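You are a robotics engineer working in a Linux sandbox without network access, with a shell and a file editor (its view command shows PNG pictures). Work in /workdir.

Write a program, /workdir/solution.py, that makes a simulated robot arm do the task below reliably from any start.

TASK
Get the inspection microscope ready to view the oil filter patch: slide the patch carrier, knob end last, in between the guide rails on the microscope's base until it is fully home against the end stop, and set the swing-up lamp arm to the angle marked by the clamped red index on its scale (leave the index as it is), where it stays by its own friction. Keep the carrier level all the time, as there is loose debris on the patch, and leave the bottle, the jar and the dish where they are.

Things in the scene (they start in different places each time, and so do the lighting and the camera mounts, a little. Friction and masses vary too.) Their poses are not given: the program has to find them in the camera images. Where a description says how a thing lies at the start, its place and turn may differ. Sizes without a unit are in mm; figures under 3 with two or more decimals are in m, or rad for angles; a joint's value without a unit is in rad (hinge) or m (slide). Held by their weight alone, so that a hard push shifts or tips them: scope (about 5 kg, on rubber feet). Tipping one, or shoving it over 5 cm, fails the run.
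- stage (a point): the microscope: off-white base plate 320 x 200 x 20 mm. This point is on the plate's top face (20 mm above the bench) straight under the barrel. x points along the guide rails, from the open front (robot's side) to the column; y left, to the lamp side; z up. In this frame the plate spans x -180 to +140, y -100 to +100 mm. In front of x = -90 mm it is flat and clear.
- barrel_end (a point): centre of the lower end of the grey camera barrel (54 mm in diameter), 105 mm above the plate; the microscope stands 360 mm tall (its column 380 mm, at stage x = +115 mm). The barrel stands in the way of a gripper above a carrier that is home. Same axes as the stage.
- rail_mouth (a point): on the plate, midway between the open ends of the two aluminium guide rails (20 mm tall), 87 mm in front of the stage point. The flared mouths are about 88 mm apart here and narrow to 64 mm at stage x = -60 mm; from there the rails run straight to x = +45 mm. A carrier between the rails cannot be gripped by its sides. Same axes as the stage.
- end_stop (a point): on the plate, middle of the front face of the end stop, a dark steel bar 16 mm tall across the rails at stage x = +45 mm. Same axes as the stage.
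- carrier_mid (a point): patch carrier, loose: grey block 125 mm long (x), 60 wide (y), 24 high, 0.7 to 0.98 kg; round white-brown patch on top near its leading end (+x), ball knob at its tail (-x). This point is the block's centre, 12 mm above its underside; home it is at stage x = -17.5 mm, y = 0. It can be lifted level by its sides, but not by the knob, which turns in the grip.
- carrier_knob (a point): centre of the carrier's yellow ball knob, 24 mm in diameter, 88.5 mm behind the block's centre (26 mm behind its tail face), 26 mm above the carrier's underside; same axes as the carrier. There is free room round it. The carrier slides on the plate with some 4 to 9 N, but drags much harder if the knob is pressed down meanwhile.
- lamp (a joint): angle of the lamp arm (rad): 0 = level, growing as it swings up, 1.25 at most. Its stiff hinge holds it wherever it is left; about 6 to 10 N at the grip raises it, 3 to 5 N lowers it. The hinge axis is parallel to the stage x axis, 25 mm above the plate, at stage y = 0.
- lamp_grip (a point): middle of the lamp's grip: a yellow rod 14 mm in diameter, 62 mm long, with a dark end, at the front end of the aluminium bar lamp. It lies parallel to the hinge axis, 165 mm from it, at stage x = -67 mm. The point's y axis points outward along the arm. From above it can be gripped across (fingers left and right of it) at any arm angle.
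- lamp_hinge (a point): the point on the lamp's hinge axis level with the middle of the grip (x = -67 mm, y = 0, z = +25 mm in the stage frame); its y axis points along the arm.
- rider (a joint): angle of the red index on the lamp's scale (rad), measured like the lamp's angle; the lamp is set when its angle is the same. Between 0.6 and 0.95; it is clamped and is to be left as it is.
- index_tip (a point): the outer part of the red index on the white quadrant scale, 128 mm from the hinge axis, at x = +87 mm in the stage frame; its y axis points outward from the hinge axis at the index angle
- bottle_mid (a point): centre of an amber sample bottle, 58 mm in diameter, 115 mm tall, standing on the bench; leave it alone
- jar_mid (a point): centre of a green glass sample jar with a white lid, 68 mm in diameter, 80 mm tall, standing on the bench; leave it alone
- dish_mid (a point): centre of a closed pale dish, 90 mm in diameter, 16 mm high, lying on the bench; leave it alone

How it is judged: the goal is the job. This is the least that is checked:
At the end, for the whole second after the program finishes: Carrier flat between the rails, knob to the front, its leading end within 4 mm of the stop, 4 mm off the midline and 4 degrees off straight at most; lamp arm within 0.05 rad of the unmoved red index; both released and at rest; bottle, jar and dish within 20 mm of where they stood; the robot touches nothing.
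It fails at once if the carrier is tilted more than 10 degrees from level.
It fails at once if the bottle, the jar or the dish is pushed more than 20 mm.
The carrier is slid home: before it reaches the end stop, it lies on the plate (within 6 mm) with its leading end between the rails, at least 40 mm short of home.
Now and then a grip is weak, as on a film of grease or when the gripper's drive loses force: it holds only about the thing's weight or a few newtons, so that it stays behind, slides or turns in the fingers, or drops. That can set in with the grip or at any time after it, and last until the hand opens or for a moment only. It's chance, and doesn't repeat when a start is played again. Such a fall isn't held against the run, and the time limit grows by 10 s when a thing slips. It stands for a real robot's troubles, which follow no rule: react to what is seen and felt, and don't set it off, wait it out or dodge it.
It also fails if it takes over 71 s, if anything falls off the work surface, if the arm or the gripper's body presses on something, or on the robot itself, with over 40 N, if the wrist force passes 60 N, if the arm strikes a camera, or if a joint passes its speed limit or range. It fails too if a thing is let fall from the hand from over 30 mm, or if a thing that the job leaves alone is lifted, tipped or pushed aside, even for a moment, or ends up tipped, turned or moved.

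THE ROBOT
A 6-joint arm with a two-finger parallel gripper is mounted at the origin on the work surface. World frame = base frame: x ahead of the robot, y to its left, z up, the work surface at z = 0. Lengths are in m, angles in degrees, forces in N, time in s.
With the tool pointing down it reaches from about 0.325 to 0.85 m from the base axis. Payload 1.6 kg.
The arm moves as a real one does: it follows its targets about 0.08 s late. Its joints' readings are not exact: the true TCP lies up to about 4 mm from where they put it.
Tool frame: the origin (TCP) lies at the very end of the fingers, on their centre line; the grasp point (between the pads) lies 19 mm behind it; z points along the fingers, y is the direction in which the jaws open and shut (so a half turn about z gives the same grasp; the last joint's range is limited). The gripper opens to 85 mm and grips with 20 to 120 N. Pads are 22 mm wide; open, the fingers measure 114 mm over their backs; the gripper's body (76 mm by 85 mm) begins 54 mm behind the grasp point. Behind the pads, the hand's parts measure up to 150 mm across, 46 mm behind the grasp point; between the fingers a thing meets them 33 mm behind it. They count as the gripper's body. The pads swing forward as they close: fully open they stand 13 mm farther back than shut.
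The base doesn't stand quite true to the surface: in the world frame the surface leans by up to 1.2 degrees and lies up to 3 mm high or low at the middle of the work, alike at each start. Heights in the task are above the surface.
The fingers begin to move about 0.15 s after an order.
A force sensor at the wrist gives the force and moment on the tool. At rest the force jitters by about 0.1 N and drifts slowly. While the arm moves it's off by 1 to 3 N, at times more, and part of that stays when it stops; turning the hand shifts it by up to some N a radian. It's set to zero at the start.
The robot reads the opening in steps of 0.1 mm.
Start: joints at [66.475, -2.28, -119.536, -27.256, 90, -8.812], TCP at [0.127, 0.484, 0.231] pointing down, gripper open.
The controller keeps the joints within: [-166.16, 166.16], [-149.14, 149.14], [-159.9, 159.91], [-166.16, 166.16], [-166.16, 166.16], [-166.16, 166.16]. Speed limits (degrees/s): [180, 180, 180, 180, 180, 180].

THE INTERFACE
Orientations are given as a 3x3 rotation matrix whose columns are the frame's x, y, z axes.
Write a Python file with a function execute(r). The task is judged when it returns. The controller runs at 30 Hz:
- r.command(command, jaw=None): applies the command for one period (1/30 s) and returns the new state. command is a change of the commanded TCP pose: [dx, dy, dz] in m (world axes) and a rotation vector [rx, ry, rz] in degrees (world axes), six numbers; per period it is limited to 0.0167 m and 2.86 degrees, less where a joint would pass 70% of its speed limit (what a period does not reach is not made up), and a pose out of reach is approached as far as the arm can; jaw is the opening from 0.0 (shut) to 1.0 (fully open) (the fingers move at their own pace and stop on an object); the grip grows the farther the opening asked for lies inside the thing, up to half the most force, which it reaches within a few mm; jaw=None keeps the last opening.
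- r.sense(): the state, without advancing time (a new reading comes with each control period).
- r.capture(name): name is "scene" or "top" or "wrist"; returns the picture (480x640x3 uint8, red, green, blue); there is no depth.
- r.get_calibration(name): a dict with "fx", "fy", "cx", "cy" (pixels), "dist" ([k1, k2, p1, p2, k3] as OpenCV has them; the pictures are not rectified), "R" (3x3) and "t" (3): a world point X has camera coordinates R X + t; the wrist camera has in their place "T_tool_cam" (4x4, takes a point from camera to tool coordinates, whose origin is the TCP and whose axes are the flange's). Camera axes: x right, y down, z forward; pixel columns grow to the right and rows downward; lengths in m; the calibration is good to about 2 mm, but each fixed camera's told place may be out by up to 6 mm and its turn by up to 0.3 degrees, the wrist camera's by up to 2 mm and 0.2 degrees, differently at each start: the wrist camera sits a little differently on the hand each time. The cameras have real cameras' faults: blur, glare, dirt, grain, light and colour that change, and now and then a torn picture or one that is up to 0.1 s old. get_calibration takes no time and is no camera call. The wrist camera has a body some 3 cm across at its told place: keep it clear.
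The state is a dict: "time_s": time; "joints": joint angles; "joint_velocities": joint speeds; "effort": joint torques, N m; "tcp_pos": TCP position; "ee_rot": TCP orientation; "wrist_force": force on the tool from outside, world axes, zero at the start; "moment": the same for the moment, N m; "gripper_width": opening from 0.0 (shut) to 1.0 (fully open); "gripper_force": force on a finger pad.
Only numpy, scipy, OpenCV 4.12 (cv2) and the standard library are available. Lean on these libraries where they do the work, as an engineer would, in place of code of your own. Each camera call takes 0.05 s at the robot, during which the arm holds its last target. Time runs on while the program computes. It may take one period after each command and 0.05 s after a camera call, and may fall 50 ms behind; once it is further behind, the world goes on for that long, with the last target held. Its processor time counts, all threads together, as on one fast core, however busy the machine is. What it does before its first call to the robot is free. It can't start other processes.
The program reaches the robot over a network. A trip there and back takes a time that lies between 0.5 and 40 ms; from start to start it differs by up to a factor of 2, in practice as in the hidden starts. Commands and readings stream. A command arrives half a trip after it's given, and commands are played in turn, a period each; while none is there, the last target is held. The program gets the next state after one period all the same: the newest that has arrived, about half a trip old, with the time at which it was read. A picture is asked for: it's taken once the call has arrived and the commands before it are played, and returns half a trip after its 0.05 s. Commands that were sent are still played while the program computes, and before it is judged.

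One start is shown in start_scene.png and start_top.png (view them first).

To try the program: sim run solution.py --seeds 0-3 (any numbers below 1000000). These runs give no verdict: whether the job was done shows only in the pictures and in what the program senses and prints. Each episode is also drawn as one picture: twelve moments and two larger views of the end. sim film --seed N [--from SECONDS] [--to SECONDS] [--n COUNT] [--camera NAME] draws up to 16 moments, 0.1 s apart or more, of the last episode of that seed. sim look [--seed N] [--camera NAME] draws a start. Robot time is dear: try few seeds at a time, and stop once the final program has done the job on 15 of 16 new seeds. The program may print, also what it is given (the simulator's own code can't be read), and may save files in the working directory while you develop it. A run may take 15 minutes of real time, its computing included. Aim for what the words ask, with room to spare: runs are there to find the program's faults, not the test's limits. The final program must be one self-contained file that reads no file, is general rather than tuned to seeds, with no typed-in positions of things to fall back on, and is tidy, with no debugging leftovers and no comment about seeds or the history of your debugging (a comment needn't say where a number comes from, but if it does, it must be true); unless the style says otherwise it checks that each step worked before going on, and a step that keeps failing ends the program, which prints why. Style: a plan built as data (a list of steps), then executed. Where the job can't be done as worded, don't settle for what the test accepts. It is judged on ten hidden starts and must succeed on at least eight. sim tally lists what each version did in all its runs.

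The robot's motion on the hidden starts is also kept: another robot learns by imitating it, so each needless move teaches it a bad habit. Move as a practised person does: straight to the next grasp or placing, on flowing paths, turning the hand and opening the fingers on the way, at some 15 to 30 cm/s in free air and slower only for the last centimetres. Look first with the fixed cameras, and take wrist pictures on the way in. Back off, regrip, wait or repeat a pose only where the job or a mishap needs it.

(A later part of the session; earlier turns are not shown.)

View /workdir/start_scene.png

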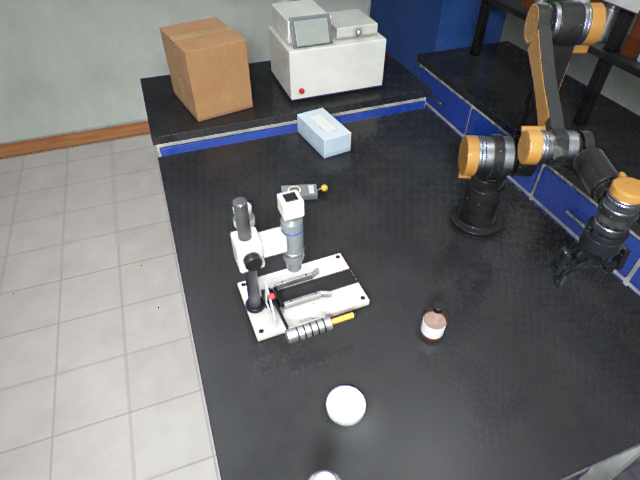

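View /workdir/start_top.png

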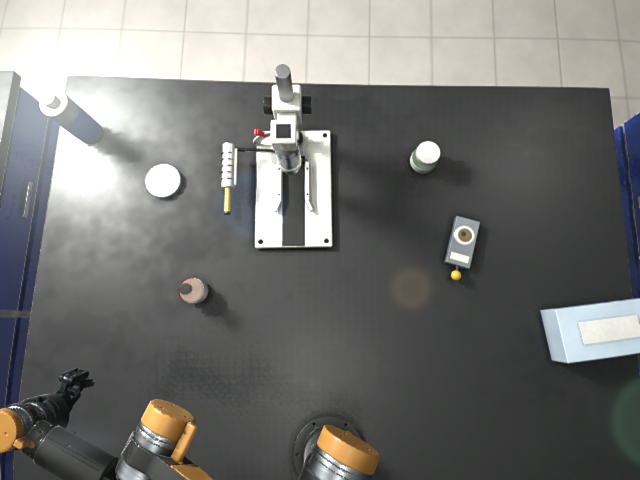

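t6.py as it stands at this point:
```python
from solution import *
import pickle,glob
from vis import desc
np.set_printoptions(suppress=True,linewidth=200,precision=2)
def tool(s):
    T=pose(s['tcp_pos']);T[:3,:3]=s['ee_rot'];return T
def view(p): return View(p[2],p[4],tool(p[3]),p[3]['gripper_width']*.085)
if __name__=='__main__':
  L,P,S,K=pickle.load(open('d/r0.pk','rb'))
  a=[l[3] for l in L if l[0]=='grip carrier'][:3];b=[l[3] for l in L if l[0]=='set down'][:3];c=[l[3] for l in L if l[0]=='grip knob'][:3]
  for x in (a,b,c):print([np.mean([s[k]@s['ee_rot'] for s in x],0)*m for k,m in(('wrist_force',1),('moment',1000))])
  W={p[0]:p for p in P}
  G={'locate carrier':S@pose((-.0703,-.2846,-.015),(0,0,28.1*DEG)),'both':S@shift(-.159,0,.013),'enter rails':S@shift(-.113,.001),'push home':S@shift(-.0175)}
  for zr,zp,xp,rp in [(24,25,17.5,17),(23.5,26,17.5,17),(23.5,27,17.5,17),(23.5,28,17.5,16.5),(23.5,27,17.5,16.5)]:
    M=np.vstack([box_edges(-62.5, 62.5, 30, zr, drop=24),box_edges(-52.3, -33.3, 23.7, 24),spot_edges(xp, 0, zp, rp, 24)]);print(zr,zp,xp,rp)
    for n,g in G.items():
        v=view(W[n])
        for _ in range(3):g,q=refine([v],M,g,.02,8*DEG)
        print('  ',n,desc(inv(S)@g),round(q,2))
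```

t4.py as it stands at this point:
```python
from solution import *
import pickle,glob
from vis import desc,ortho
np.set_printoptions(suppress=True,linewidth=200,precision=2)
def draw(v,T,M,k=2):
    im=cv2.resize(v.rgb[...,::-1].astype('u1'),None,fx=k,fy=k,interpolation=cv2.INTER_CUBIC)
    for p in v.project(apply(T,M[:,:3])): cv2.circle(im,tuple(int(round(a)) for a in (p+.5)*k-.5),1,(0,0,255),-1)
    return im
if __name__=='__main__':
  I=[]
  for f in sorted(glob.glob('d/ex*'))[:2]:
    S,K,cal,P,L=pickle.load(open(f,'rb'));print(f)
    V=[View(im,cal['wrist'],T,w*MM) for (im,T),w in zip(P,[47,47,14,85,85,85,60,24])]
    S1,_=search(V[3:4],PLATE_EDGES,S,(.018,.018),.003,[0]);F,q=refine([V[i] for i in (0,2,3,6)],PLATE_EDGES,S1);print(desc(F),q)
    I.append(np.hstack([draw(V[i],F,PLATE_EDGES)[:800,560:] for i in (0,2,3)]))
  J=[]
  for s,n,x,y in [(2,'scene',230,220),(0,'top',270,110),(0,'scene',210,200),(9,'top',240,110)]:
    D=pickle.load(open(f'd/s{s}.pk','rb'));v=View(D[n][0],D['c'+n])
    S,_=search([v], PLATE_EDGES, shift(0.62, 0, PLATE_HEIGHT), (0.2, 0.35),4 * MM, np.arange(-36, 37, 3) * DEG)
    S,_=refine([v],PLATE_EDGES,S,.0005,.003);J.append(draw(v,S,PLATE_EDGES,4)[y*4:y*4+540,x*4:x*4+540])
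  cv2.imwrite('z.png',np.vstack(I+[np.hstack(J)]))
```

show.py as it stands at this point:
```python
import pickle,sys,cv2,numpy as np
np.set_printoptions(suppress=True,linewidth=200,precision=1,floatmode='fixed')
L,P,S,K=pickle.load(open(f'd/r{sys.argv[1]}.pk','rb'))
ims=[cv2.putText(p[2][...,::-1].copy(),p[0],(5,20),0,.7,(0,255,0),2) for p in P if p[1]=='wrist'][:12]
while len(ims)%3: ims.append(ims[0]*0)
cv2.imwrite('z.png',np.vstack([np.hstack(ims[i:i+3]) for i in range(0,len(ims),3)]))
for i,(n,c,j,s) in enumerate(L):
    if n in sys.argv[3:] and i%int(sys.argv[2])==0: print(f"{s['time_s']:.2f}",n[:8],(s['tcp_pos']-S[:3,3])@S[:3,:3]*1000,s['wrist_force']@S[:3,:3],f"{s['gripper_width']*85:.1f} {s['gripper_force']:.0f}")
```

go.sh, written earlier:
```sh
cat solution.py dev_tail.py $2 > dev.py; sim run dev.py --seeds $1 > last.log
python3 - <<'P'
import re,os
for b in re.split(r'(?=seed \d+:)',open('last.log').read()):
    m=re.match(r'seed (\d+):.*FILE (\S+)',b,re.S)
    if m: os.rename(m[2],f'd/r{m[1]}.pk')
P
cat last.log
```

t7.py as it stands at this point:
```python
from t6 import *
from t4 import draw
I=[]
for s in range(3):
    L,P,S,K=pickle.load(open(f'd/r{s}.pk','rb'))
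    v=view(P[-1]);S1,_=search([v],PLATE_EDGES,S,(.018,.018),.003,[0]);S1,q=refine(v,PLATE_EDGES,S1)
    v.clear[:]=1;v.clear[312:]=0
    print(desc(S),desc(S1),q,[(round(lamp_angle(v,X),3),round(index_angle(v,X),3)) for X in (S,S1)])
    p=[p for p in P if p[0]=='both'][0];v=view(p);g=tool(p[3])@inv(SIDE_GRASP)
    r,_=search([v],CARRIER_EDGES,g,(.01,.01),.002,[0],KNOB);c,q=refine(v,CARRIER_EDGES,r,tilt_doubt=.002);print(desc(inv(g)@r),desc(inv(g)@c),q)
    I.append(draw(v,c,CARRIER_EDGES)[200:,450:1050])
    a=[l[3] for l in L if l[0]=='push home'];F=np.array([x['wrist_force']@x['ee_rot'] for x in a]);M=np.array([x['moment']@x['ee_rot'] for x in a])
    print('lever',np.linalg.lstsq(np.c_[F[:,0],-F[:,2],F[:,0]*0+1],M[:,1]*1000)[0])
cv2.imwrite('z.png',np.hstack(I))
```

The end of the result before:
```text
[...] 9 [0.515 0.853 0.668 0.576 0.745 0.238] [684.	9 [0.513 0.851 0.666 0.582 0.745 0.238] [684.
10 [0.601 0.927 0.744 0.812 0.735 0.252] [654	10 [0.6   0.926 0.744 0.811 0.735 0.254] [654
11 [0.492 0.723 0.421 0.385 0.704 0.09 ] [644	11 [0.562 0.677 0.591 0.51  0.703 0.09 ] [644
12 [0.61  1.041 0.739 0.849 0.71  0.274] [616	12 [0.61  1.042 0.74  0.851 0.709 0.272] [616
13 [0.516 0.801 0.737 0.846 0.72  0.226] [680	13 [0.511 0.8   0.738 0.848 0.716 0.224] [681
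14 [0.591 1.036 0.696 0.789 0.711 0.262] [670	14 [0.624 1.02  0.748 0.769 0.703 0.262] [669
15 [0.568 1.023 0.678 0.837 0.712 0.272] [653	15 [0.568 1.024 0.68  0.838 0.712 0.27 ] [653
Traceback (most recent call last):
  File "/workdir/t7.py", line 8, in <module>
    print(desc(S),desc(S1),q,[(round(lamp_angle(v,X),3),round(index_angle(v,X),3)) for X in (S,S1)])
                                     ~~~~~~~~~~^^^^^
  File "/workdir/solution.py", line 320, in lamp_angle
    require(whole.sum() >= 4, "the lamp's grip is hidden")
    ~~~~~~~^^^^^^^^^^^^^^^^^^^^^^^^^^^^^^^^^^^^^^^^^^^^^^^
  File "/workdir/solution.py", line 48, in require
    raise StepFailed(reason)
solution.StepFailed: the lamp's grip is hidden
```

```bash
cd /workdir; sed -i 's/v.clear\[312:\]=0/v.rgb[312:]=0/' t7.py; python3 t7.py
```

View /workdir/z.png

```text
[668.5 -33.8  22.4 -11.   -1.    0.6] [667.1 -30.1  20.9 -10.6  -0.9   0. ] 0.5662650602409639 [(np.float64(0.918), np.float64(0.808)), (np.float64(0.892), np.float64(0.812))]
[-4. -2. -0.  0. -0.  0.] [-2.5 -1.7 -1.  -0.4  0.  -0. ] 0.8607594936708861
lever [ 180.31    2.96 -469.82]
[678.1  67.1  20.3  10.2  -0.8   0.7] [676.5  69.9  19.3  11.1  -1.1   0.6] 0.616 [(np.float64(0.794), np.float64(0.765)), (np.float64(0.806), np.float64(0.768))]
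[-2. -2.  0.  0.  0. -0.] [-2.   0.5  1.  -0.1  0.   0. ] 0.9382716049382716
lever [184.86   4.28 -37.33]
[626.9  60.1  19.5  -9.4  -1.    0.9] [625.9  61.7  18.9  -9.3  -0.9   0.3] 0.64 [(np.float64(0.922), np.float64(0.892)), (np.float64(0.918), np.float64(0.888))]
[-2.  0.  0. -0. -0.  0.] [-2.1 -1.2  0.  -0.1 -0.  -0. ] 0.825
lever [ 175.91    3.84 -199.52]
```

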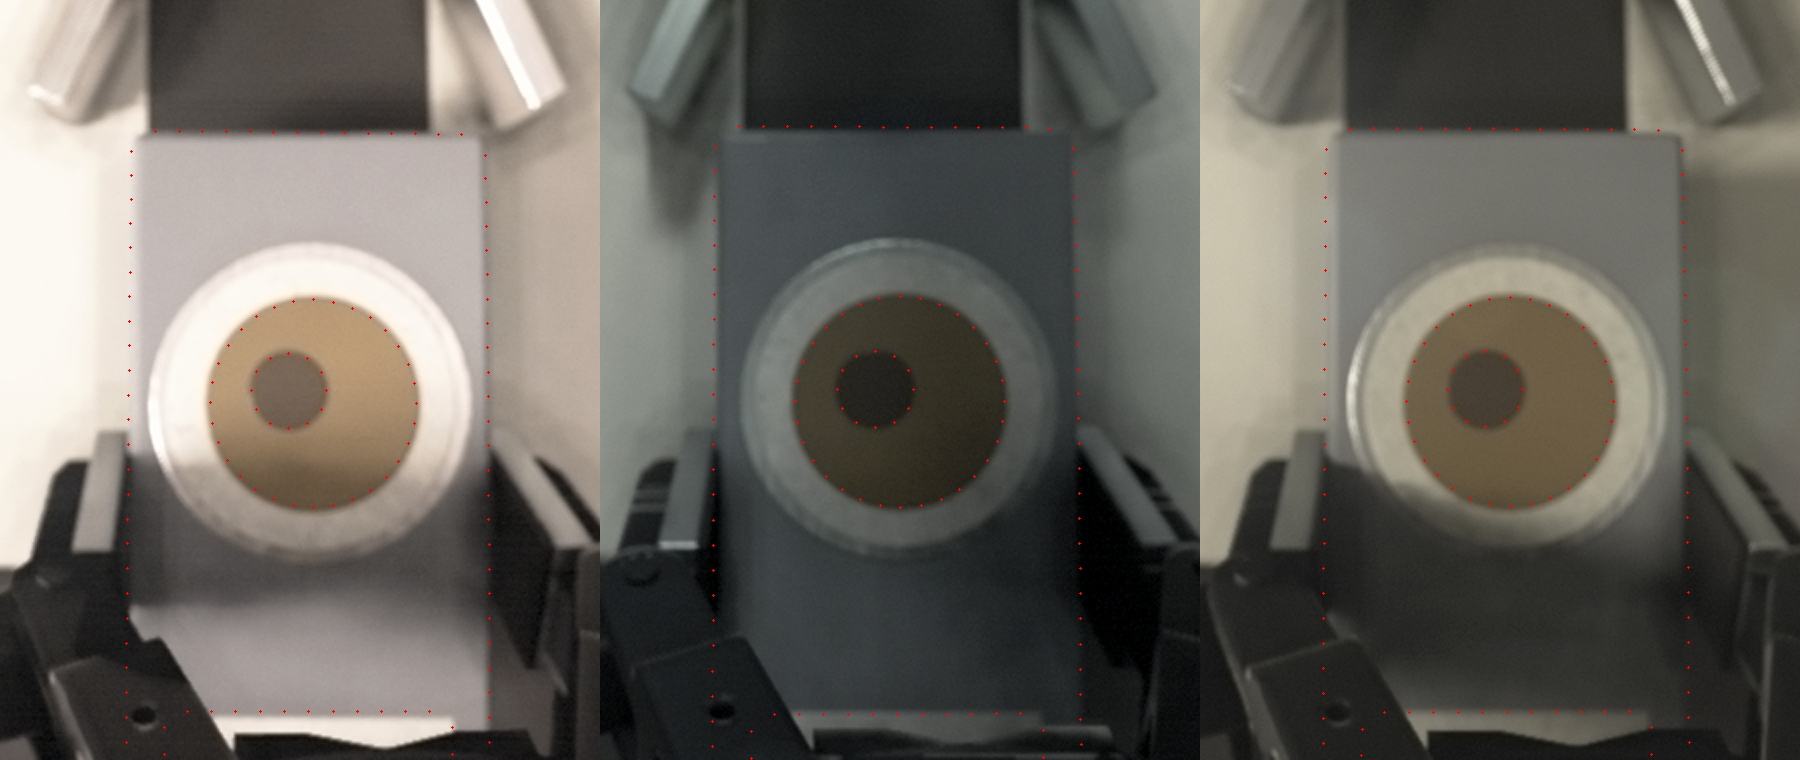

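```bash
cd /workdir; cat > t8.py <<'E'
from t6 import *
from t4 import draw
I=[]
for s,idx in enumerate([.830,.780,.907]):
    L,P,S,K=pickle.load(open(f'd/r{s}.pk','rb'))
    v=view(P[-1]);S1,_=search([v],PLATE_EDGES,S,(.018,.018),.003,[0]);S1,q=refine(v,PLATE_EDGES,S1)
    im=draw(v,S1,PLATE_EDGES,5)
    for d,c in((0,(0,255,0)),(-.05,(255,0,0)),(.05,(255,0,255))):
        for pts in (about_hinge(np.array([-.098,-.036,.07]),.165,idx+d),about_hinge(.087,np.array([.1,.128]),idx+d)):
            cv2.polylines(im,[((v.project(apply(S1,pts))+.5)*5).astype('i4')],False,c,1)
    I.append(im[550:1900,1800:2450])
    # rod centre along rows just beyond the fingertip
    A=np.arange(idx-.12,idx+.12,.002);o=[]
    for x in (-.040,-.043,-.046):
        y=yellowness(sample(v.rgb,v.project(apply(S1,about_hinge(x,.165,A)))[None]))[0];m=A[y>(y.max()+y.min())/2];o.append(((m[0]+m[-1])/2,(m[-1]-m[0])*165))
    print(s,idx,index_angle(v,S1),np.round(o,3).tolist())
cv2.imwrite('z.png',np.hstack(I))
E
python3 t8.py
```

View /workdir/z.png

```text
0 0.83 0.8117671517671521 [[0.808, 12.54], [0.805, 11.55], [0.821, 16.83]]
1 0.78 0.7678492647058828 [[0.807, 14.85], [0.809, 14.19], [0.801, 16.17]]
2 0.907 0.8882863070539424 [[0.92, 16.17], [0.919, 15.84], [0.919, 15.84]]
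```

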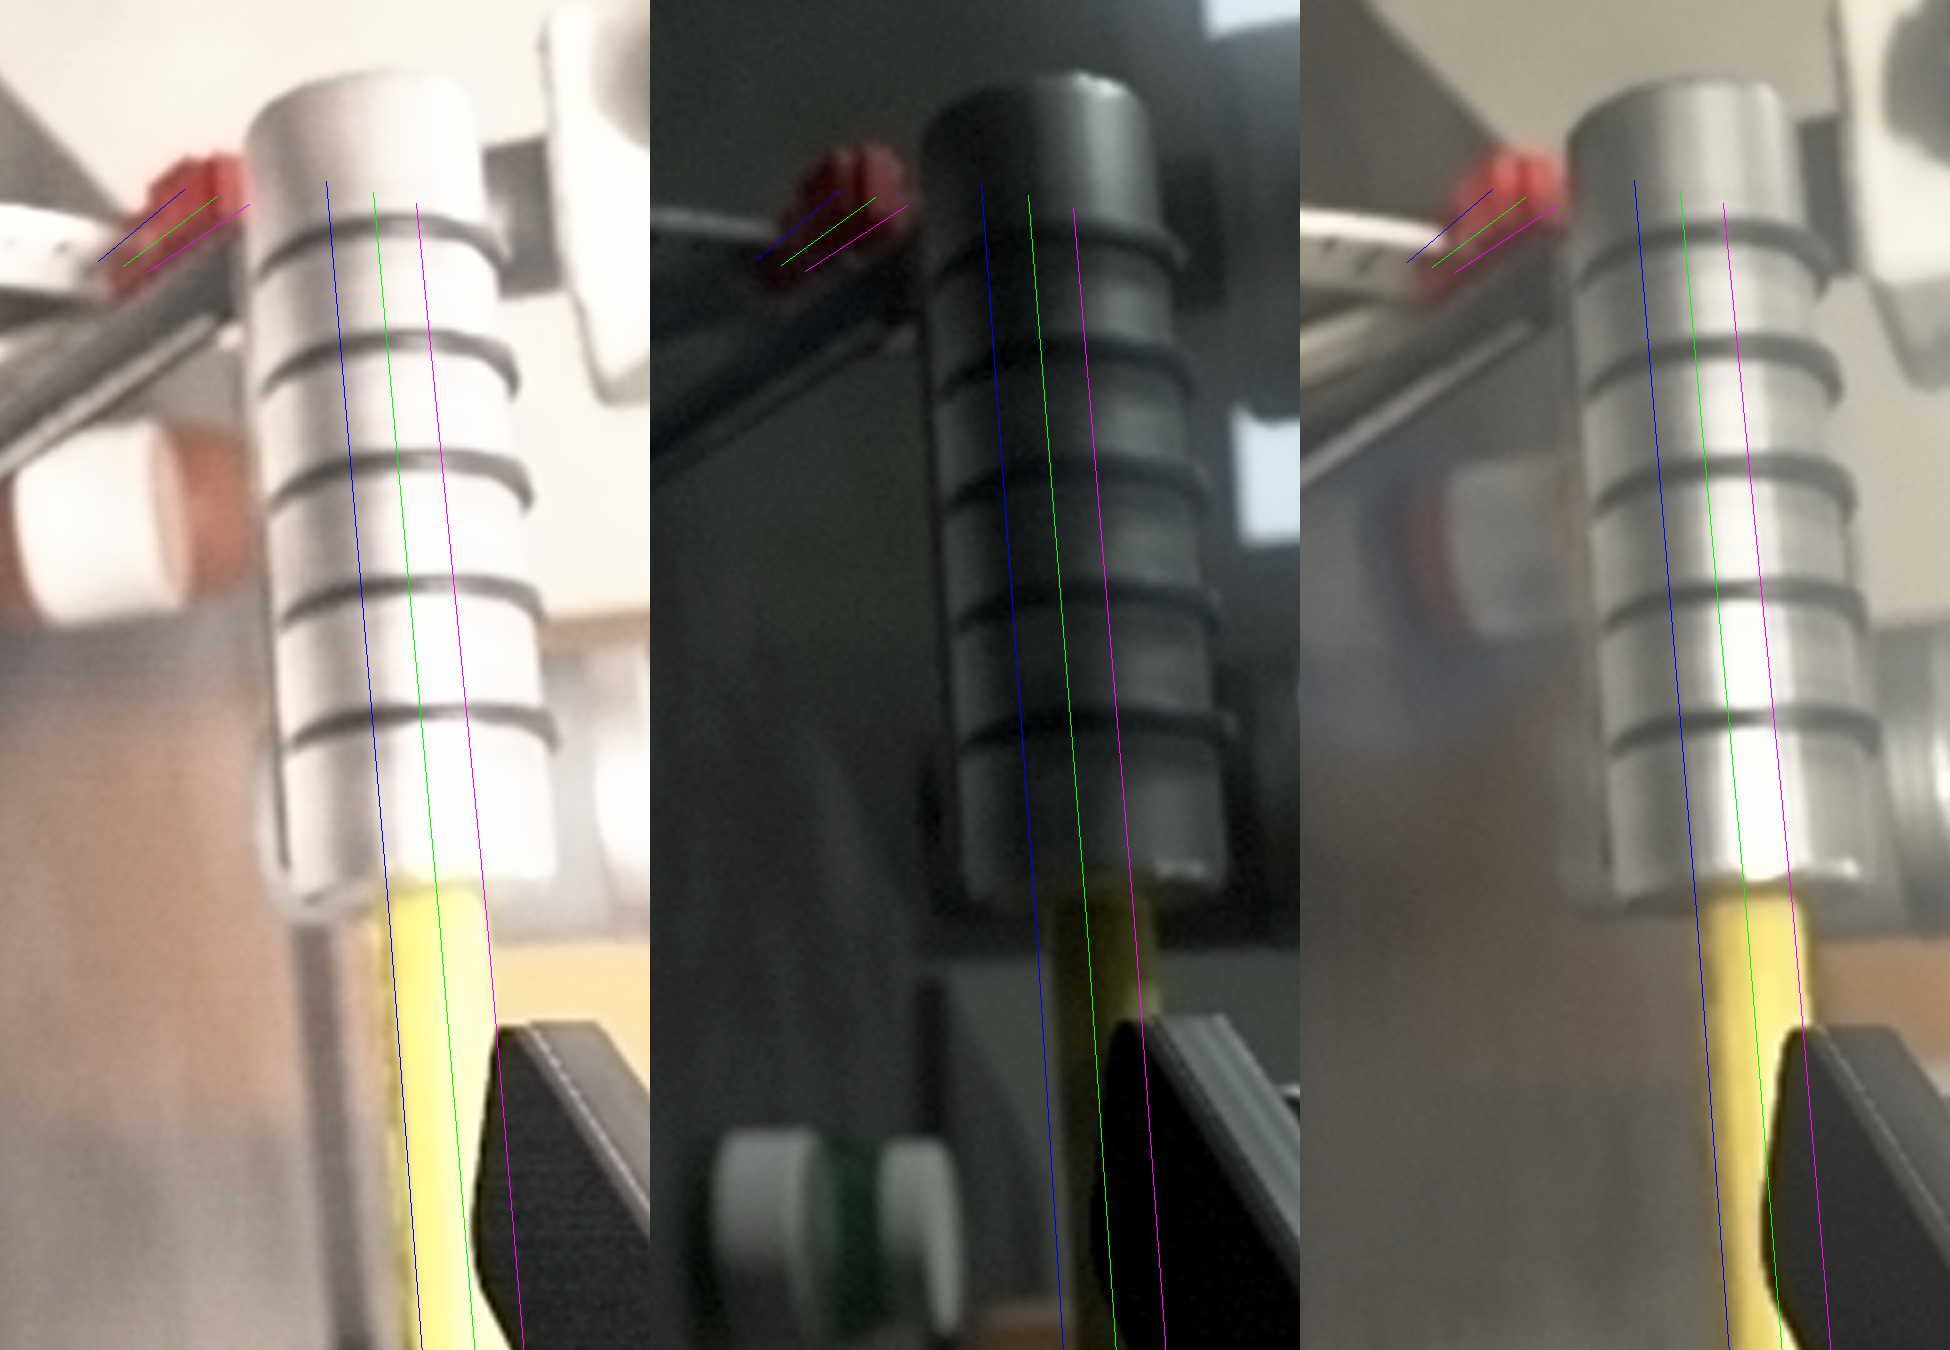

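```bash
cd /workdir; cat > gt.py <<'E'
_A=AFTER
def AFTER(j):
    _A(j);a=j.arm;S=j.stage
    T=lambda x,l:S@pose((0,0,.025),(j.index-np.pi/2,0,0))@grasp((x,-.018,.25),l*DEG,0)
    a.move([(S@grasp((-.19,.03,.18),.4,0),.2),(T(-.17,20),.2),(T(.04,0),.2)],.085)
    a.wrist_view();print('INDEX',j.index)
E
bash go.sh 3-6 gt.py; cat > t9.py <<'E'
from t6 import *
import sys
I=[]
for s in sys.argv[1:]:
    L,P,S,K=pickle.load(open(f'd/r{s}.pk','rb'))
    v=view(P[-1]);S1,_=search([v],PLATE_EDGES,S,(.018,.018),.003,[0]);S1,q=refine(v,PLATE_EDGES,S1)
    l=lamp_angle(v,S1);print(s,q,l,index_angle(v,S1),lamp_angle(v,S),index_angle(v,S))
    A=l+np.arange(.25,-.25,-.001)
    xs=np.arange(.11,-.1,-.00025)[:,None];r=np.where(xs>.078,.128,.165)
    im=sample(v.rgb,v.project(apply(S1,about_hinge(xs,r,A))))[...,::-1].astype('u1').copy()
    im[:,250]=(0,255,0);im[:,[200,300]]=(255,0,0);I.append(im)
cv2.imwrite('z.png',np.hstack(I))
E
python3 t9.py 3 4 5 6
```

View /workdir/z.png

```text
seed 3: ran (26.24 s, 0.31 s of it while the program computed)
  peaks (forces smoothed over 0.04 s; joint_speed as a share of its limit): {'wrist_N': 18.75, 'joint_speed': 0.44}
  printed:
     0.00 survey         F   0 w85.0 L0.278 I0.000 S [639.6 -46.7  20.    1.9  -0.   -0. ]  [0.92, 0.68, 0.71, '0.278']
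     3.03 read index     F   0 w46.0 L0.278 I0.708 S [640.6 -42.2  21.6   2.1  -1.1   0.1]  [0.53]
     4.50 grip lamp      F   4 w12.4 L0.278 I0.708 S [640.6 -42.2  21.6   2.1  -1.1   0.1]  []
     6.17 set lamp       F  17 w12.2 L0.710 I0.708 S [640.6 -42.2  21.6   2.1  -1.1   0.1]  ['0.690', '0.710']
     9.13 leave lamp     F  10 w85.0 L0.710 I0.708 S [640.6 -42.2  21.6   2.1  -1.1   0.1]  []
     9.30 locate carrier F   1 w85.0 P [-161.5 -375.3  -13.5  -15.1   -0.     0. ]  [0.99]
    10.43 grip carrier   F  35 w58.2 P [-161.5 -375.3  -13.5  -15.1   -0.     0. ]  []
    12.80 carry          F  11 w58.1 P [-157.6   -0.3   15.5    0.1    0.1   -0. ]  []
    12.93 both           F   8 w58.1 P [-158.3    0.1   13.7   -1.3   -0.    -0.7] [640.5 -43.9  22.6   1.8  -1.    0.7] [0.81, 0.74]
    13.67 set down       F   9 w58.1 P [-149.9    0.1    0.7   -0.    -0.     0. ]  []
    14.70 enter rails    F   6 w75.0 P [-114.5   -0.4    1.4    1.4   -0.    -0. ]  [0.82]
    16.10 grip knob      F   4 w20.7 P [-114.5   -0.4    1.4    1.4   -0.    -0. ]  []
    18.67 push home      F  16 w45.5 P [-28.2  -0.2  -0.7   1.6  -0.   -0. ]  [0.65]
    push home: the carrier is 10.7 mm short and -0.2 mm aside
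    18.77 R push home    F   0 w46.0 P [-28.1   0.1  -1.    1.6  -0.   -0. ]  [0.73]
    19.43 grip knob      F   6 w20.7 P [-28.1   0.1  -1.    1.6  -0.   -0. ]  []
    21.00 push home      F  20 w38.9 P [-17.5   0.2  -1.    1.6   0.   -0. ]  [0.63]
    Done: lamp at 0.710 rad, index at 0.708 rad, carrier 0.0 mm from the stop.
    CHECK scene lamp 0.702 index 0.732
    INDEX 0.7078675159235672
    FILE /workdir/d/run_17531.pk j3min -156.0
seed 4: ran (26.14 s, 0.31 s of it while the program computed)
  peaks (forces smoothed over 0.04 s; joint_speed as a share of its limit): {'wrist_N': 18.33, 'joint_speed': 0.7}
  printed:
     0.00 survey         F   0 w85.0 L0.222 I0.000 S [664.6 100.7  19.9  -9.8   0.    0. ]  [0.87, 0.91, 0.67, '0.222']
     2.79 read index     F   1 w46.0 L0.222 I0.828 S [671.3 100.   18.1  -9.3  -0.9  -0.1]  [0.53]
     4.29 grip lamp      F  18 w12.7 L0.222 I0.828 S [671.3 100.   18.1  -9.3  -0.9  -0.1]  []
     6.86 set lamp       F  19 w12.4 L0.834 I0.828 S [671.3 100.   18.1  -9.3  -0.9  -0.1]  ['0.870', '0.862', '0.834']
    10.36 leave lamp     F   8 w85.0 L0.834 I0.828 S [671.3 100.   18.1  -9.3  -0.9  -0.1]  []
    10.54 locate carrier F   1 w85.0 P [ -97.2 -530.2  -11.1   -8.5   -0.     0. ]  [0.99]
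    11.68 grip carrier   F  12 w58.3 P [ -97.2 -530.2  -11.1   -8.5   -0.     0. ]  []
    14.74 carry          F  10 w58.2 P [-159.6   -0.5   14.7    0.2    0.2   -0.2]  []
    14.88 both           F   8 w58.2 P [-160.2   -0.9   14.2   -0.5    0.2   -0.5] [672.3  98.4  18.5  -9.8  -1.    0.2] [0.83, 0.8]
    15.82 set down       F   9 w58.2 P [-149.1    0.1    0.1   -0.     0.     0. ]  []
    16.87 enter rails    F   8 w75.5 P [-113.3   -0.7    1.2    1.     0.    -0. ]  [0.87]
    18.27 grip knob      F   3 w20.8 P [-113.3   -0.7    1.2    1.     0.    -0. ]  []
    20.91 push home      F  17 w46.0 P [-18.1   0.6  -0.8   1.4  -0.   -0. ]  [0.63]
    Done: lamp at 0.834 rad, index at 0.828 rad, carrier 0.6 mm from the stop.
    CHECK scene lamp 0.866 index 0.841
    INDEX 0.8275064267352189
    FILE /workdir/d/run_17533.pk j3min -143.5
seed 5: ran (27.35 s, 0.65 s of it while the program computed)
  peaks (forces smoothed over 0.04 s; joint_speed as a share of its limit): {'wrist_N': 14.97, 'joint_speed': 0.49}
  printed:
     0.00 survey         F   0 w85.0 L0.098 I0.000 S [680.4  55.   19.9  -5.1  -0.    0. ]  [0.89, 0.71, 0.71, '0.098']
     3.22 read index     F   0 w46.0 L0.098 I0.911 S [685.1  56.9  20.8  -4.8  -1.1   0.1]  [0.66]
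     4.78 grip lamp      F   4 w12.4 L0.098 I0.911 S [685.1  56.9  20.8  -4.8  -1.1   0.1]  []
     6.67 set lamp       F  15 w12.2 L0.906 I0.911 S [685.1  56.9  20.8  -4.8  -1.1   0.1]  ['0.906']
     9.63 leave lamp     F  11 w85.0 L0.906 I0.911 S [685.1  56.9  20.8  -4.8  -1.1   0.1]  []
     9.78 locate carrier F   1 w85.0 P [-147.  -400.6  -14.6  -21.    -0.     0. ]  [0.98]
    10.91 grip carrier   F   8 w58.2 P [-147.  -400.6  -14.6  -21.    -0.     0. ]  []
    11.34 carry          F   3 w54.1 P [-147.2 -398.6    7.2  -20.8   -0.     0.1]  []
    carry: the carrier slipped out of the fingers
    12.59 R carry        F   2 w85.0 P [-146.6 -400.6  -14.3  -21.    -0.     0. ]  [0.99]
    13.95 grip carrier   F  10 w58.2 P [-146.6 -400.6  -14.3  -21.    -0.     0. ]  []
    16.45 carry          F   9 w58.1 P [-159.1    0.7   15.7    0.2    0.1   -0.1]  []
    16.59 both           F   7 w58.1 P [-158.8   -2.    15.     0.8   -0.2   -2.4] [685.2  55.6  20.1  -5.2  -0.6   2.5] [0.64, 0.91]
    17.16 set down       F   8 w58.1 P [-149.6   -0.     2.1    0.    -0.     0. ]  []
    18.21 enter rails    F   8 w75.5 P [-113.7   -0.9    1.    -0.9   -0.    -0. ]  [0.76]
    19.61 grip knob      F   5 w20.7 P [-113.7   -0.9    1.    -0.9   -0.    -0. ]  []
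    22.28 push home      F  14 w43.9 P [-17.1  -1.6   0.4  -0.4   0.    0. ]  [0.62]
    Done: lamp at 0.906 rad, index at 0.911 rad, carrier -0.4 mm from the stop.
    CHECK scene lamp 0.892 index 0.890
    INDEX 0.9111717791411047
    FILE /workdir/d/run_17534.pk j3min -141.7
seed 6: ran (24.43 s, 0.43 s of it while the program computed)
  peaks (forces smoothed over 0.04 s; joint_speed as a share of its limit): {'wrist_N': 15.09, 'joint_speed': 0.58}
  printed:
     0.00 survey         F   0 w85.0 L0.066 I0.000 S [664.1  68.   20.   -2.7  -0.    0. ]  [0.89, 0.93, 0.81, '0.066']
     2.93 read index     F   1 w46.0 L0.066 I0.662 S [667.2  69.2  20.7  -2.7  -0.9  -0.1]  [0.58]
     4.53 grip lamp      F   5 w12.3 L0.066 I0.662 S [667.2  69.2  20.7  -2.7  -0.9  -0.1]  []
     6.04 set lamp       F  15 w12.0 L0.650 I0.662 S [667.2  69.2  20.7  -2.7  -0.9  -0.1]  ['0.650']
     9.14 leave lamp     F  11 w85.0 L0.650 I0.662 S [667.2  69.2  20.7  -2.7  -0.9  -0.1]  []
     9.31 locate carrier F   2 w85.0 P [-115.2 -413.4  -12.3   -9.    -0.    -0. ]  [0.99]
    10.44 grip carrier   F  30 w58.1 P [-115.2 -413.4  -12.3   -9.    -0.    -0. ]  []
    12.97 carry          F  11 w58.1 P [-159.     0.2   14.5    0.2    0.2   -0.2]  []
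    13.11 both           F   8 w58.1 P [-159.9    0.3   13.6    0.5    0.2   -0.6] [667.9  67.1  22.1  -2.8  -1.    0.4] [0.76, 0.85]
    13.91 set down       F   9 w58.1 P [-149.1   -0.2    1.1   -0.    -0.    -0. ]  []
    14.95 enter rails    F   8 w75.5 P [-113.4   -0.1    0.4   -0.2    0.     0. ]  [0.89]
    16.35 grip knob      F   7 w20.7 P [-113.4   -0.1    0.4   -0.2    0.     0. ]  []
    19.08 push home      F  14 w46.0 P [-17.8  -0.3  -0.9   0.5   0.    0. ]  [0.61]
    Done: lamp at 0.650 rad, index at 0.662 rad, carrier 0.3 mm from the stop.
    CHECK scene lamp 0.646 index 0.660
    INDEX 0.6619609644087259
    FILE /workdir/d/run_17535.pk j3min -144.6
seed 3 drawn, picture: /workdir/pics/film_27_3.png
seed 4 drawn, picture: /workdir/pics/film_27_4.png
seed 5 drawn, picture: /workdir/pics/film_27_5.png
seed 6 drawn, picture: /workdir/pics/film_27_6.png
4 run
3 0.6215277777777778 0.7180000000000007 0.7132500000000004 0.7060000000000007 0.6918091198303291
4 0.6736111111111112 0.8420000000000009 0.8375643312101915 0.8380000000000009 0.829114427860697
5 0.7231833910034602 0.9100000000000009 0.9118873239436625 0.946000000000001 0.9471095406360429
6 0.5226480836236934 0.6580000000000007 0.6725406698564595 0.6420000000000007 0.6456269554753311
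```

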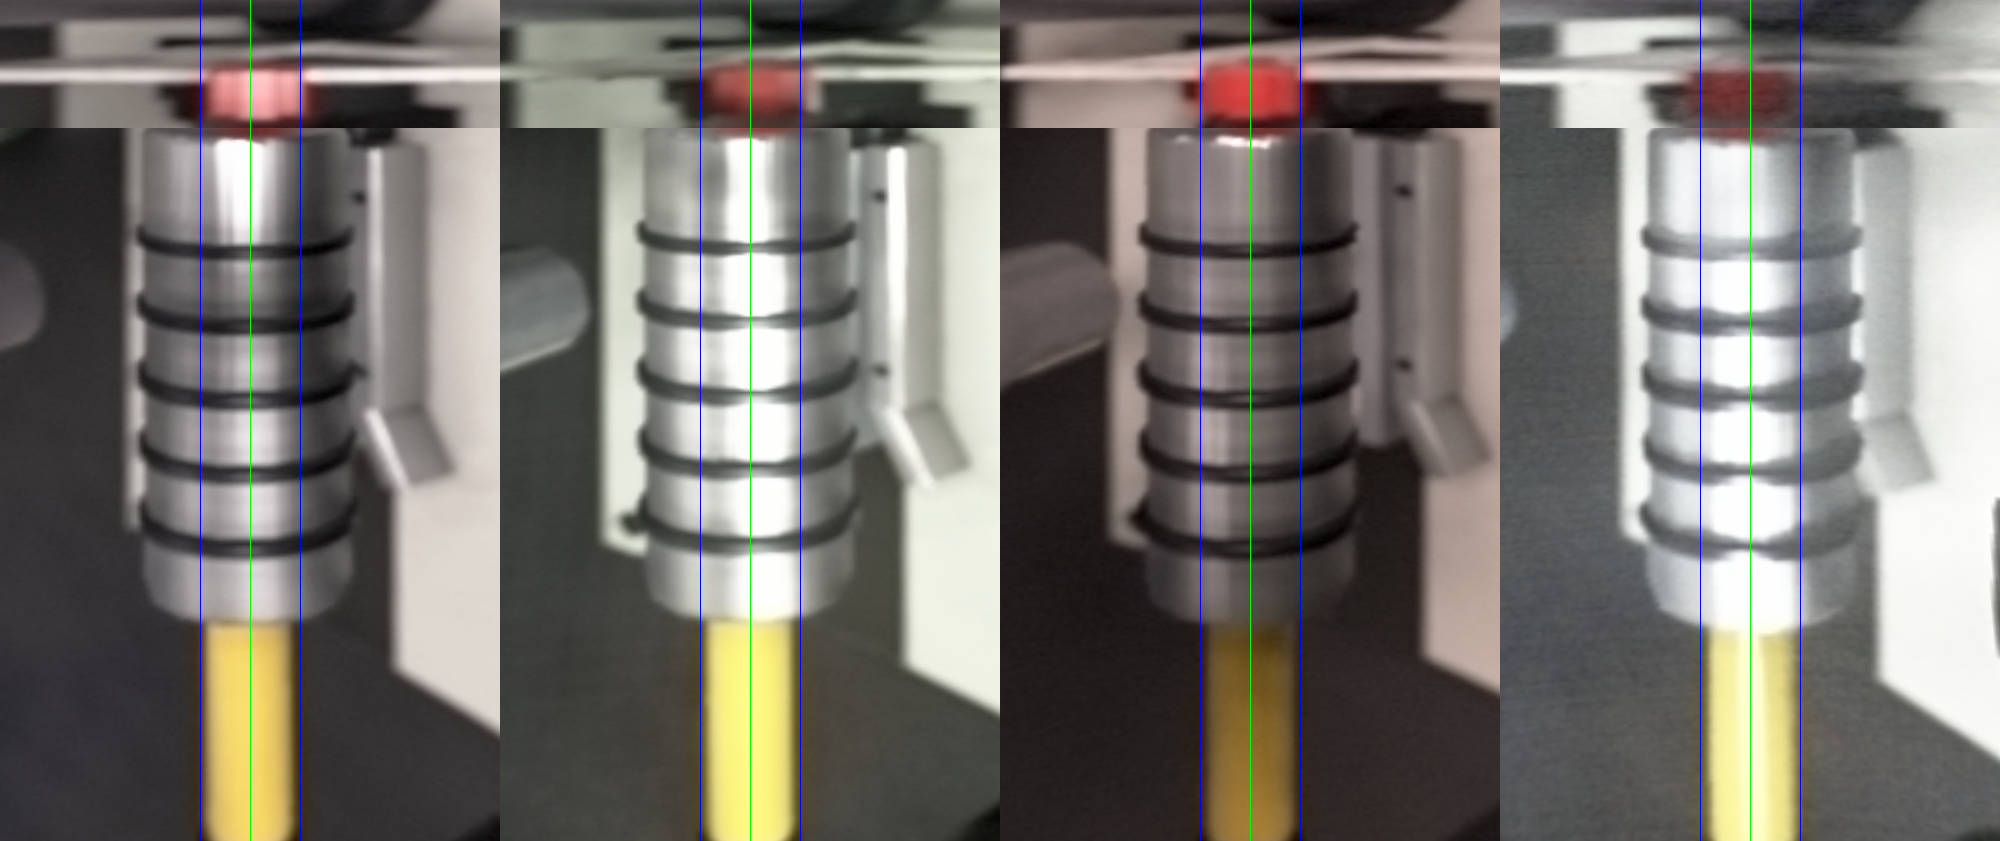

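```bash
cd /workdir; cat > j.py <<'E'
import pickle,sys,numpy as np,itertools
for s in sys.argv[1:]:
    L=pickle.load(open(f'd/r{s}.pk','rb'))[0]
    print(s,*[f"{n}:{min(l[3]['joints'][2] for l in g):.0f}/{max(abs(l[3]['joint_velocities']).max() for l in g):.0f}" for n,g in((n,list(g)) for n,g in itertools.groupby(L,lambda l:l[0]))])
E
python3 j.py 2 3 4; python3 show.py 3 3 'push home'; python3 show.py 4 4 'set lamp'; python3 show.py 5 2 carry | head -8; python3 show.py 6 4 'push home';python3 - <<'E'
from t6 import *
from t4 import draw
I=[]
L,P,S,K=pickle.load(open('d/r5.pk','rb'));I.append(draw(view([p for p in P if p[0]=='both'][0]),S,PLATE_EDGES,1))
L,P,S,K=pickle.load(open('d/r3.pk','rb'));I.append(draw(view([p for p in P if p[0]=='push home'][-1]),K,CARRIER_EDGES,1))
L,P,S,K=pickle.load(open('d/r4.pk','rb'));I.append(cv2.resize(P[1][2][260:350,250:370,::-1],(640,480),interpolation=cv2.INTER_CUBIC))
cv2.imwrite('z.png',np.hstack(I))
E
```

View /workdir/z.png

```text
2 approach lamp:-142/54 read index:-137/1 grip lamp:-137/51 set lamp:-128/17 leave lamp:-144/37 locate carrier:-117/2 grip carrier:-117/23 carry:-148/29 both:-144/1 set down:-144/11 enter rails:-141/13 grip knob:-149/25 push home:-149/17 withdraw:-142/40 after:-148/100
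3 approach lamp:-156/68 read index:-152/1 grip lamp:-152/58 set lamp:-134/19 leave lamp:-148/40 locate carrier:-118/3 grip carrier:-117/22 carry:-144/27 both:-144/2 set down:-144/11 enter rails:-142/14 grip knob:-151/27 push home:-151/17 R push home:-135/1 grip knob:-137/11 push home:-137/8 withdraw:-142/40 after:-151/79
4 approach lamp:-136/49 read index:-127/2 grip lamp:-127/45 set lamp:-117/15 leave lamp:-144/36 locate carrier:-124/2 grip carrier:-124/24 carry:-142/30 both:-135/2 set down:-135/12 enter rails:-133/11 grip knob:-141/22 push home:-141/12 withdraw:-133/36 after:-138/125
16.17 push hom [-197.1   -1.9   14.0] [-1.1  0.2  3.7] 20.7 58
16.27 push hom [-197.0   -1.9   13.5] [-2.2  0.0  7.3] 20.7 59
16.37 push hom [-193.6   -2.3   12.3] [-5.5 -0.5  3.4] 20.7 61
16.47 push hom [-186.9   -2.5   12.2] [-4.1 -0.5  0.8] 21.1 49
16.57 push hom [-179.4   -2.4   12.2] [-2.1 -0.4 -2.3] 21.1 47
16.67 push hom [-171.9   -2.3   12.6] [-2.2 -0.7 -2.5] 21.1 47
16.77 push hom [-164.5   -2.2   13.0] [-2.0 -0.4 -2.9] 21.1 47
16.87 push hom [-157.2   -2.2   13.2] [-2.0 -0.0 -3.3] 21.1 47
16.97 push hom [-150.1   -2.2   13.3] [-2.2 -0.2 -2.6] 21.1 47
17.07 push hom [-143.0   -2.2   13.4] [-2.2 -0.1 -2.7] 21.1 47
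17.17 push hom [-135.9   -2.2   13.4] [-1.9 -0.1 -3.4] 21.1 47
17.27 push hom [-128.9   -2.2   13.4] [-1.9 -0.7 -3.5] 21.1 47
17.37 push hom [-121.8   -2.2   13.5] [-2.5 -0.8 -2.2] 21.1 47
17.47 push hom [-114.8   -2.2   13.5] [-2.4 -0.6 -2.3] 21.1 47
17.57 push hom [-108.6   -2.1   13.6] [-3.0  0.5 -1.0] 21.1 47
17.67 push hom [-105.3   -2.0   13.8] [-3.8  0.4  0.8] 21.1 47
17.77 push hom [-104.1   -2.0   13.8] [-2.6  0.8  1.1] 21.1 47
17.87 push hom [-103.1   -2.0   13.9] [-1.1  0.6  1.0] 21.1 45
17.97 push hom [-101.9   -1.9   14.3] [ 2.5 -0.7  1.4] 21.1 39
18.07 push hom [-100.3   -1.6   15.2] [ 4.4 -1.3  4.4] 19.4 65
18.17 push hom [-100.0   -1.7   15.0] [-2.6  0.2  9.7] 19.3 66
18.27 push hom [-99.9  -1.7  15.1] [-8.7  1.3 13.3] 19.3 67
18.37 push hom [-99.8  -1.7  15.2] [-2.5 -0.3  4.7] 19.2 66
18.47 push hom [-99.8  -1.7  15.3] [-2.2  0.1  4.0] 19.2 66
18.57 push hom [-100.2   -2.4   14.8] [-0.2 -1.4 -0.0] 32.5 0
19.50 push hom [-111.0   -1.5   11.5] [-3.6  0.4  4.7] 20.7 58
19.60 push hom [-110.7   -1.6   11.4] [-7.9  0.8  9.8] 20.7 59
19.70 push hom [-107.7   -1.9   11.3] [-8.0  1.2 12.2] 20.7 59
19.80 push hom [-105.9   -1.8   11.4] [-7.9  0.9 10.6] 20.7 59
19.90 push hom [-105.1   -1.8   11.4] [-7.7  1.2  9.5] 20.7 59
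20.00 push hom [-104.5   -1.7   11.4] [-7.2  1.3  8.1] 20.7 59
20.10 push hom [-103.8   -1.7   11.4] [-6.4  0.9  6.4] 20.7 59
20.20 push hom [-103.1   -1.6   11.4] [-6.1  1.0  5.5] 20.7 59
20.30 push hom [-102.4   -1.6   11.4] [-5.9  1.1  4.8] 20.7 58
20.40 push hom [-101.7   -1.5   11.4] [-5.7  1.0  4.1] 20.7 58
20.50 push hom [-100.9   -1.5   11.4] [-5.5  0.9  3.7] 20.7 58
20.60 push hom [-100.4   -1.5   11.4] [-10.7   1.2   6.9] 20.7 59
20.70 push hom [-100.2   -1.5   11.3] [-17.4   2.0  10.2] 20.7 59
20.80 push hom [-100.3   -1.5   11.4] [-2.8  0.4  4.0] 20.7 58
20.90 push hom [-100.4   -1.4   11.3] [-0.2  0.5  0.2] 24.3 0
4.42 set lamp [-65.5 160.2  47.5] [-3.4 -3.4  0.3] 12.7 42
4.56 set lamp [-66.2 159.9  48.3] [10.2  3.6 -9.8] 12.5 44
4.69 set lamp [-66.4 157.0  57.3] [  7.7   2.8 -12.0] 12.5 44
4.83 set lamp [-66.2 152.5  69.1] [  8.1   2.4 -12.7] 12.4 50
4.96 set lamp [-66.0 147.1  81.1] [  4.2   2.0 -11.2] 12.4 56
5.09 set lamp [-66.0 140.7  92.5] [  3.6   3.3 -12.5] 12.4 57
5.22 set lamp [-65.9 133.2 103.8] [  4.1   2.8 -14.8] 12.4 58
5.36 set lamp [-65.7 124.5 115.2] [ -0.6   0.7 -14.1] 12.4 60
5.49 set lamp [-65.6 115.3 125.1] [ -1.3   1.1 -16.6] 12.4 61
5.62 set lamp [-65.4 109.0 131.3] [ -3.5   0.6 -16.7] 12.4 61
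5.83 set lamp [-65.5 107.7 132.4] [ -0.9   1.3 -17.5] 12.4 61
5.97 set lamp [-65.4 107.6 132.5] [ -2.2   0.2 -19.2] 12.4 61
6.10 set lamp [-64.8 108.0 132.4] [-10.1  -4.3  -7.8] 12.4 62
6.23 set lamp [-64.0 109.0 131.9] [-9.4 -4.3 -4.8] 12.4 62
6.45 set lamp [-64.0 109.1 131.8] [-9.2 -3.9 -4.6] 12.4 62
6.58 set lamp [-64.0 109.8 131.2] [-8.2 -4.1 -3.2] 12.4 62
6.72 set lamp [-64.0 111.9 129.3] [-6.4 -4.1 -2.5] 12.4 62
10.94 carry [-139.6 -400.2  -27.0] [ 0.0 -0.2  1.1] 58.2 64
11.01 carry [-139.7 -400.3  -27.0] [0.1 1.3 2.8] 58.2 65
11.07 carry [-139.8 -400.2  -27.1] [ 2.0 -2.1 -2.0] 58.6 52
11.14 carry [-140.3 -400.0  -25.9] [ 1.5  0.9 -2.3] 59.2 23
11.21 carry [-140.4 -400.1  -21.0] [ 0.9 -0.1 -2.2] 59.2 18
11.28 carry [-140.5 -400.3  -13.3] [ 0.8  0.3 -1.2] 59.2 10
11.34 carry [-141.1 -399.7   -5.3] [-0.0 -2.4  0.6] 54.1 0
14.02 carry [-139.6 -400.4  -26.1] [ 0.7 -0.1  1.0] 58.2 64
16.42 push hom [-197.3    0.3   11.5] [-2.4 -0.3  7.2] 20.7 58
16.55 push hom [-196.3    0.5   11.4] [-7.3 -1.4 11.1] 20.7 59
16.68 push hom [-188.6    1.2   11.4] [-5.3 -1.4  7.1] 20.7 59
16.82 push hom [-179.6    1.9   11.4] [-4.3 -1.0  4.7] 20.7 58
16.95 push hom [-170.2    1.9   11.4] [-3.4 -0.8  2.5] 20.7 58
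17.08 push hom [-160.3    1.1   11.5] [-1.8 -0.8 -2.2] 20.7 59
17.22 push hom [-150.3    0.2   12.1] [-1.7 -0.8 -2.8] 20.7 59
17.35 push hom [-140.6   -0.0   12.5] [-1.9 -0.3 -3.0] 20.7 59
17.48 push hom [-131.1    0.2   12.7] [-1.2 -0.4 -3.0] 20.7 59
17.62 push hom [-121.7    0.3   13.0] [-1.8 -0.7 -3.2] 20.7 59
17.75 push hom [-112.2    0.4   13.6] [-1.0 -0.4 -3.0] 20.7 59
17.88 push hom [-106.1    0.3   14.3] [-1.0  0.2 -2.8] 20.7 59
18.02 push hom [-104.8    0.3   14.0] [-2.0  0.4 -2.8] 20.7 59
18.15 push hom [-103.9    0.3   13.5] [-1.9  0.5 -2.8] 20.7 59
18.28 push hom [-102.9    0.3   13.3] [-2.1  0.7 -2.8] 20.7 59
18.42 push hom [-101.9    0.3   13.1] [-2.2  0.9 -2.7] 20.7 59
18.55 push hom [-101.5    0.3   12.5] [-8.6  1.2 -1.6] 20.7 59
18.68 push hom [-101.7    0.3   11.3] [-5.2  0.9  0.7] 20.7 59
18.82 push hom [-101.4    0.0   11.7] [ 0.5 -0.8  1.1] 29.0 0
18.95 push hom [-101.2   -1.7   11.8] [ 0.4 -0.7  0.6] 45.8 0
```

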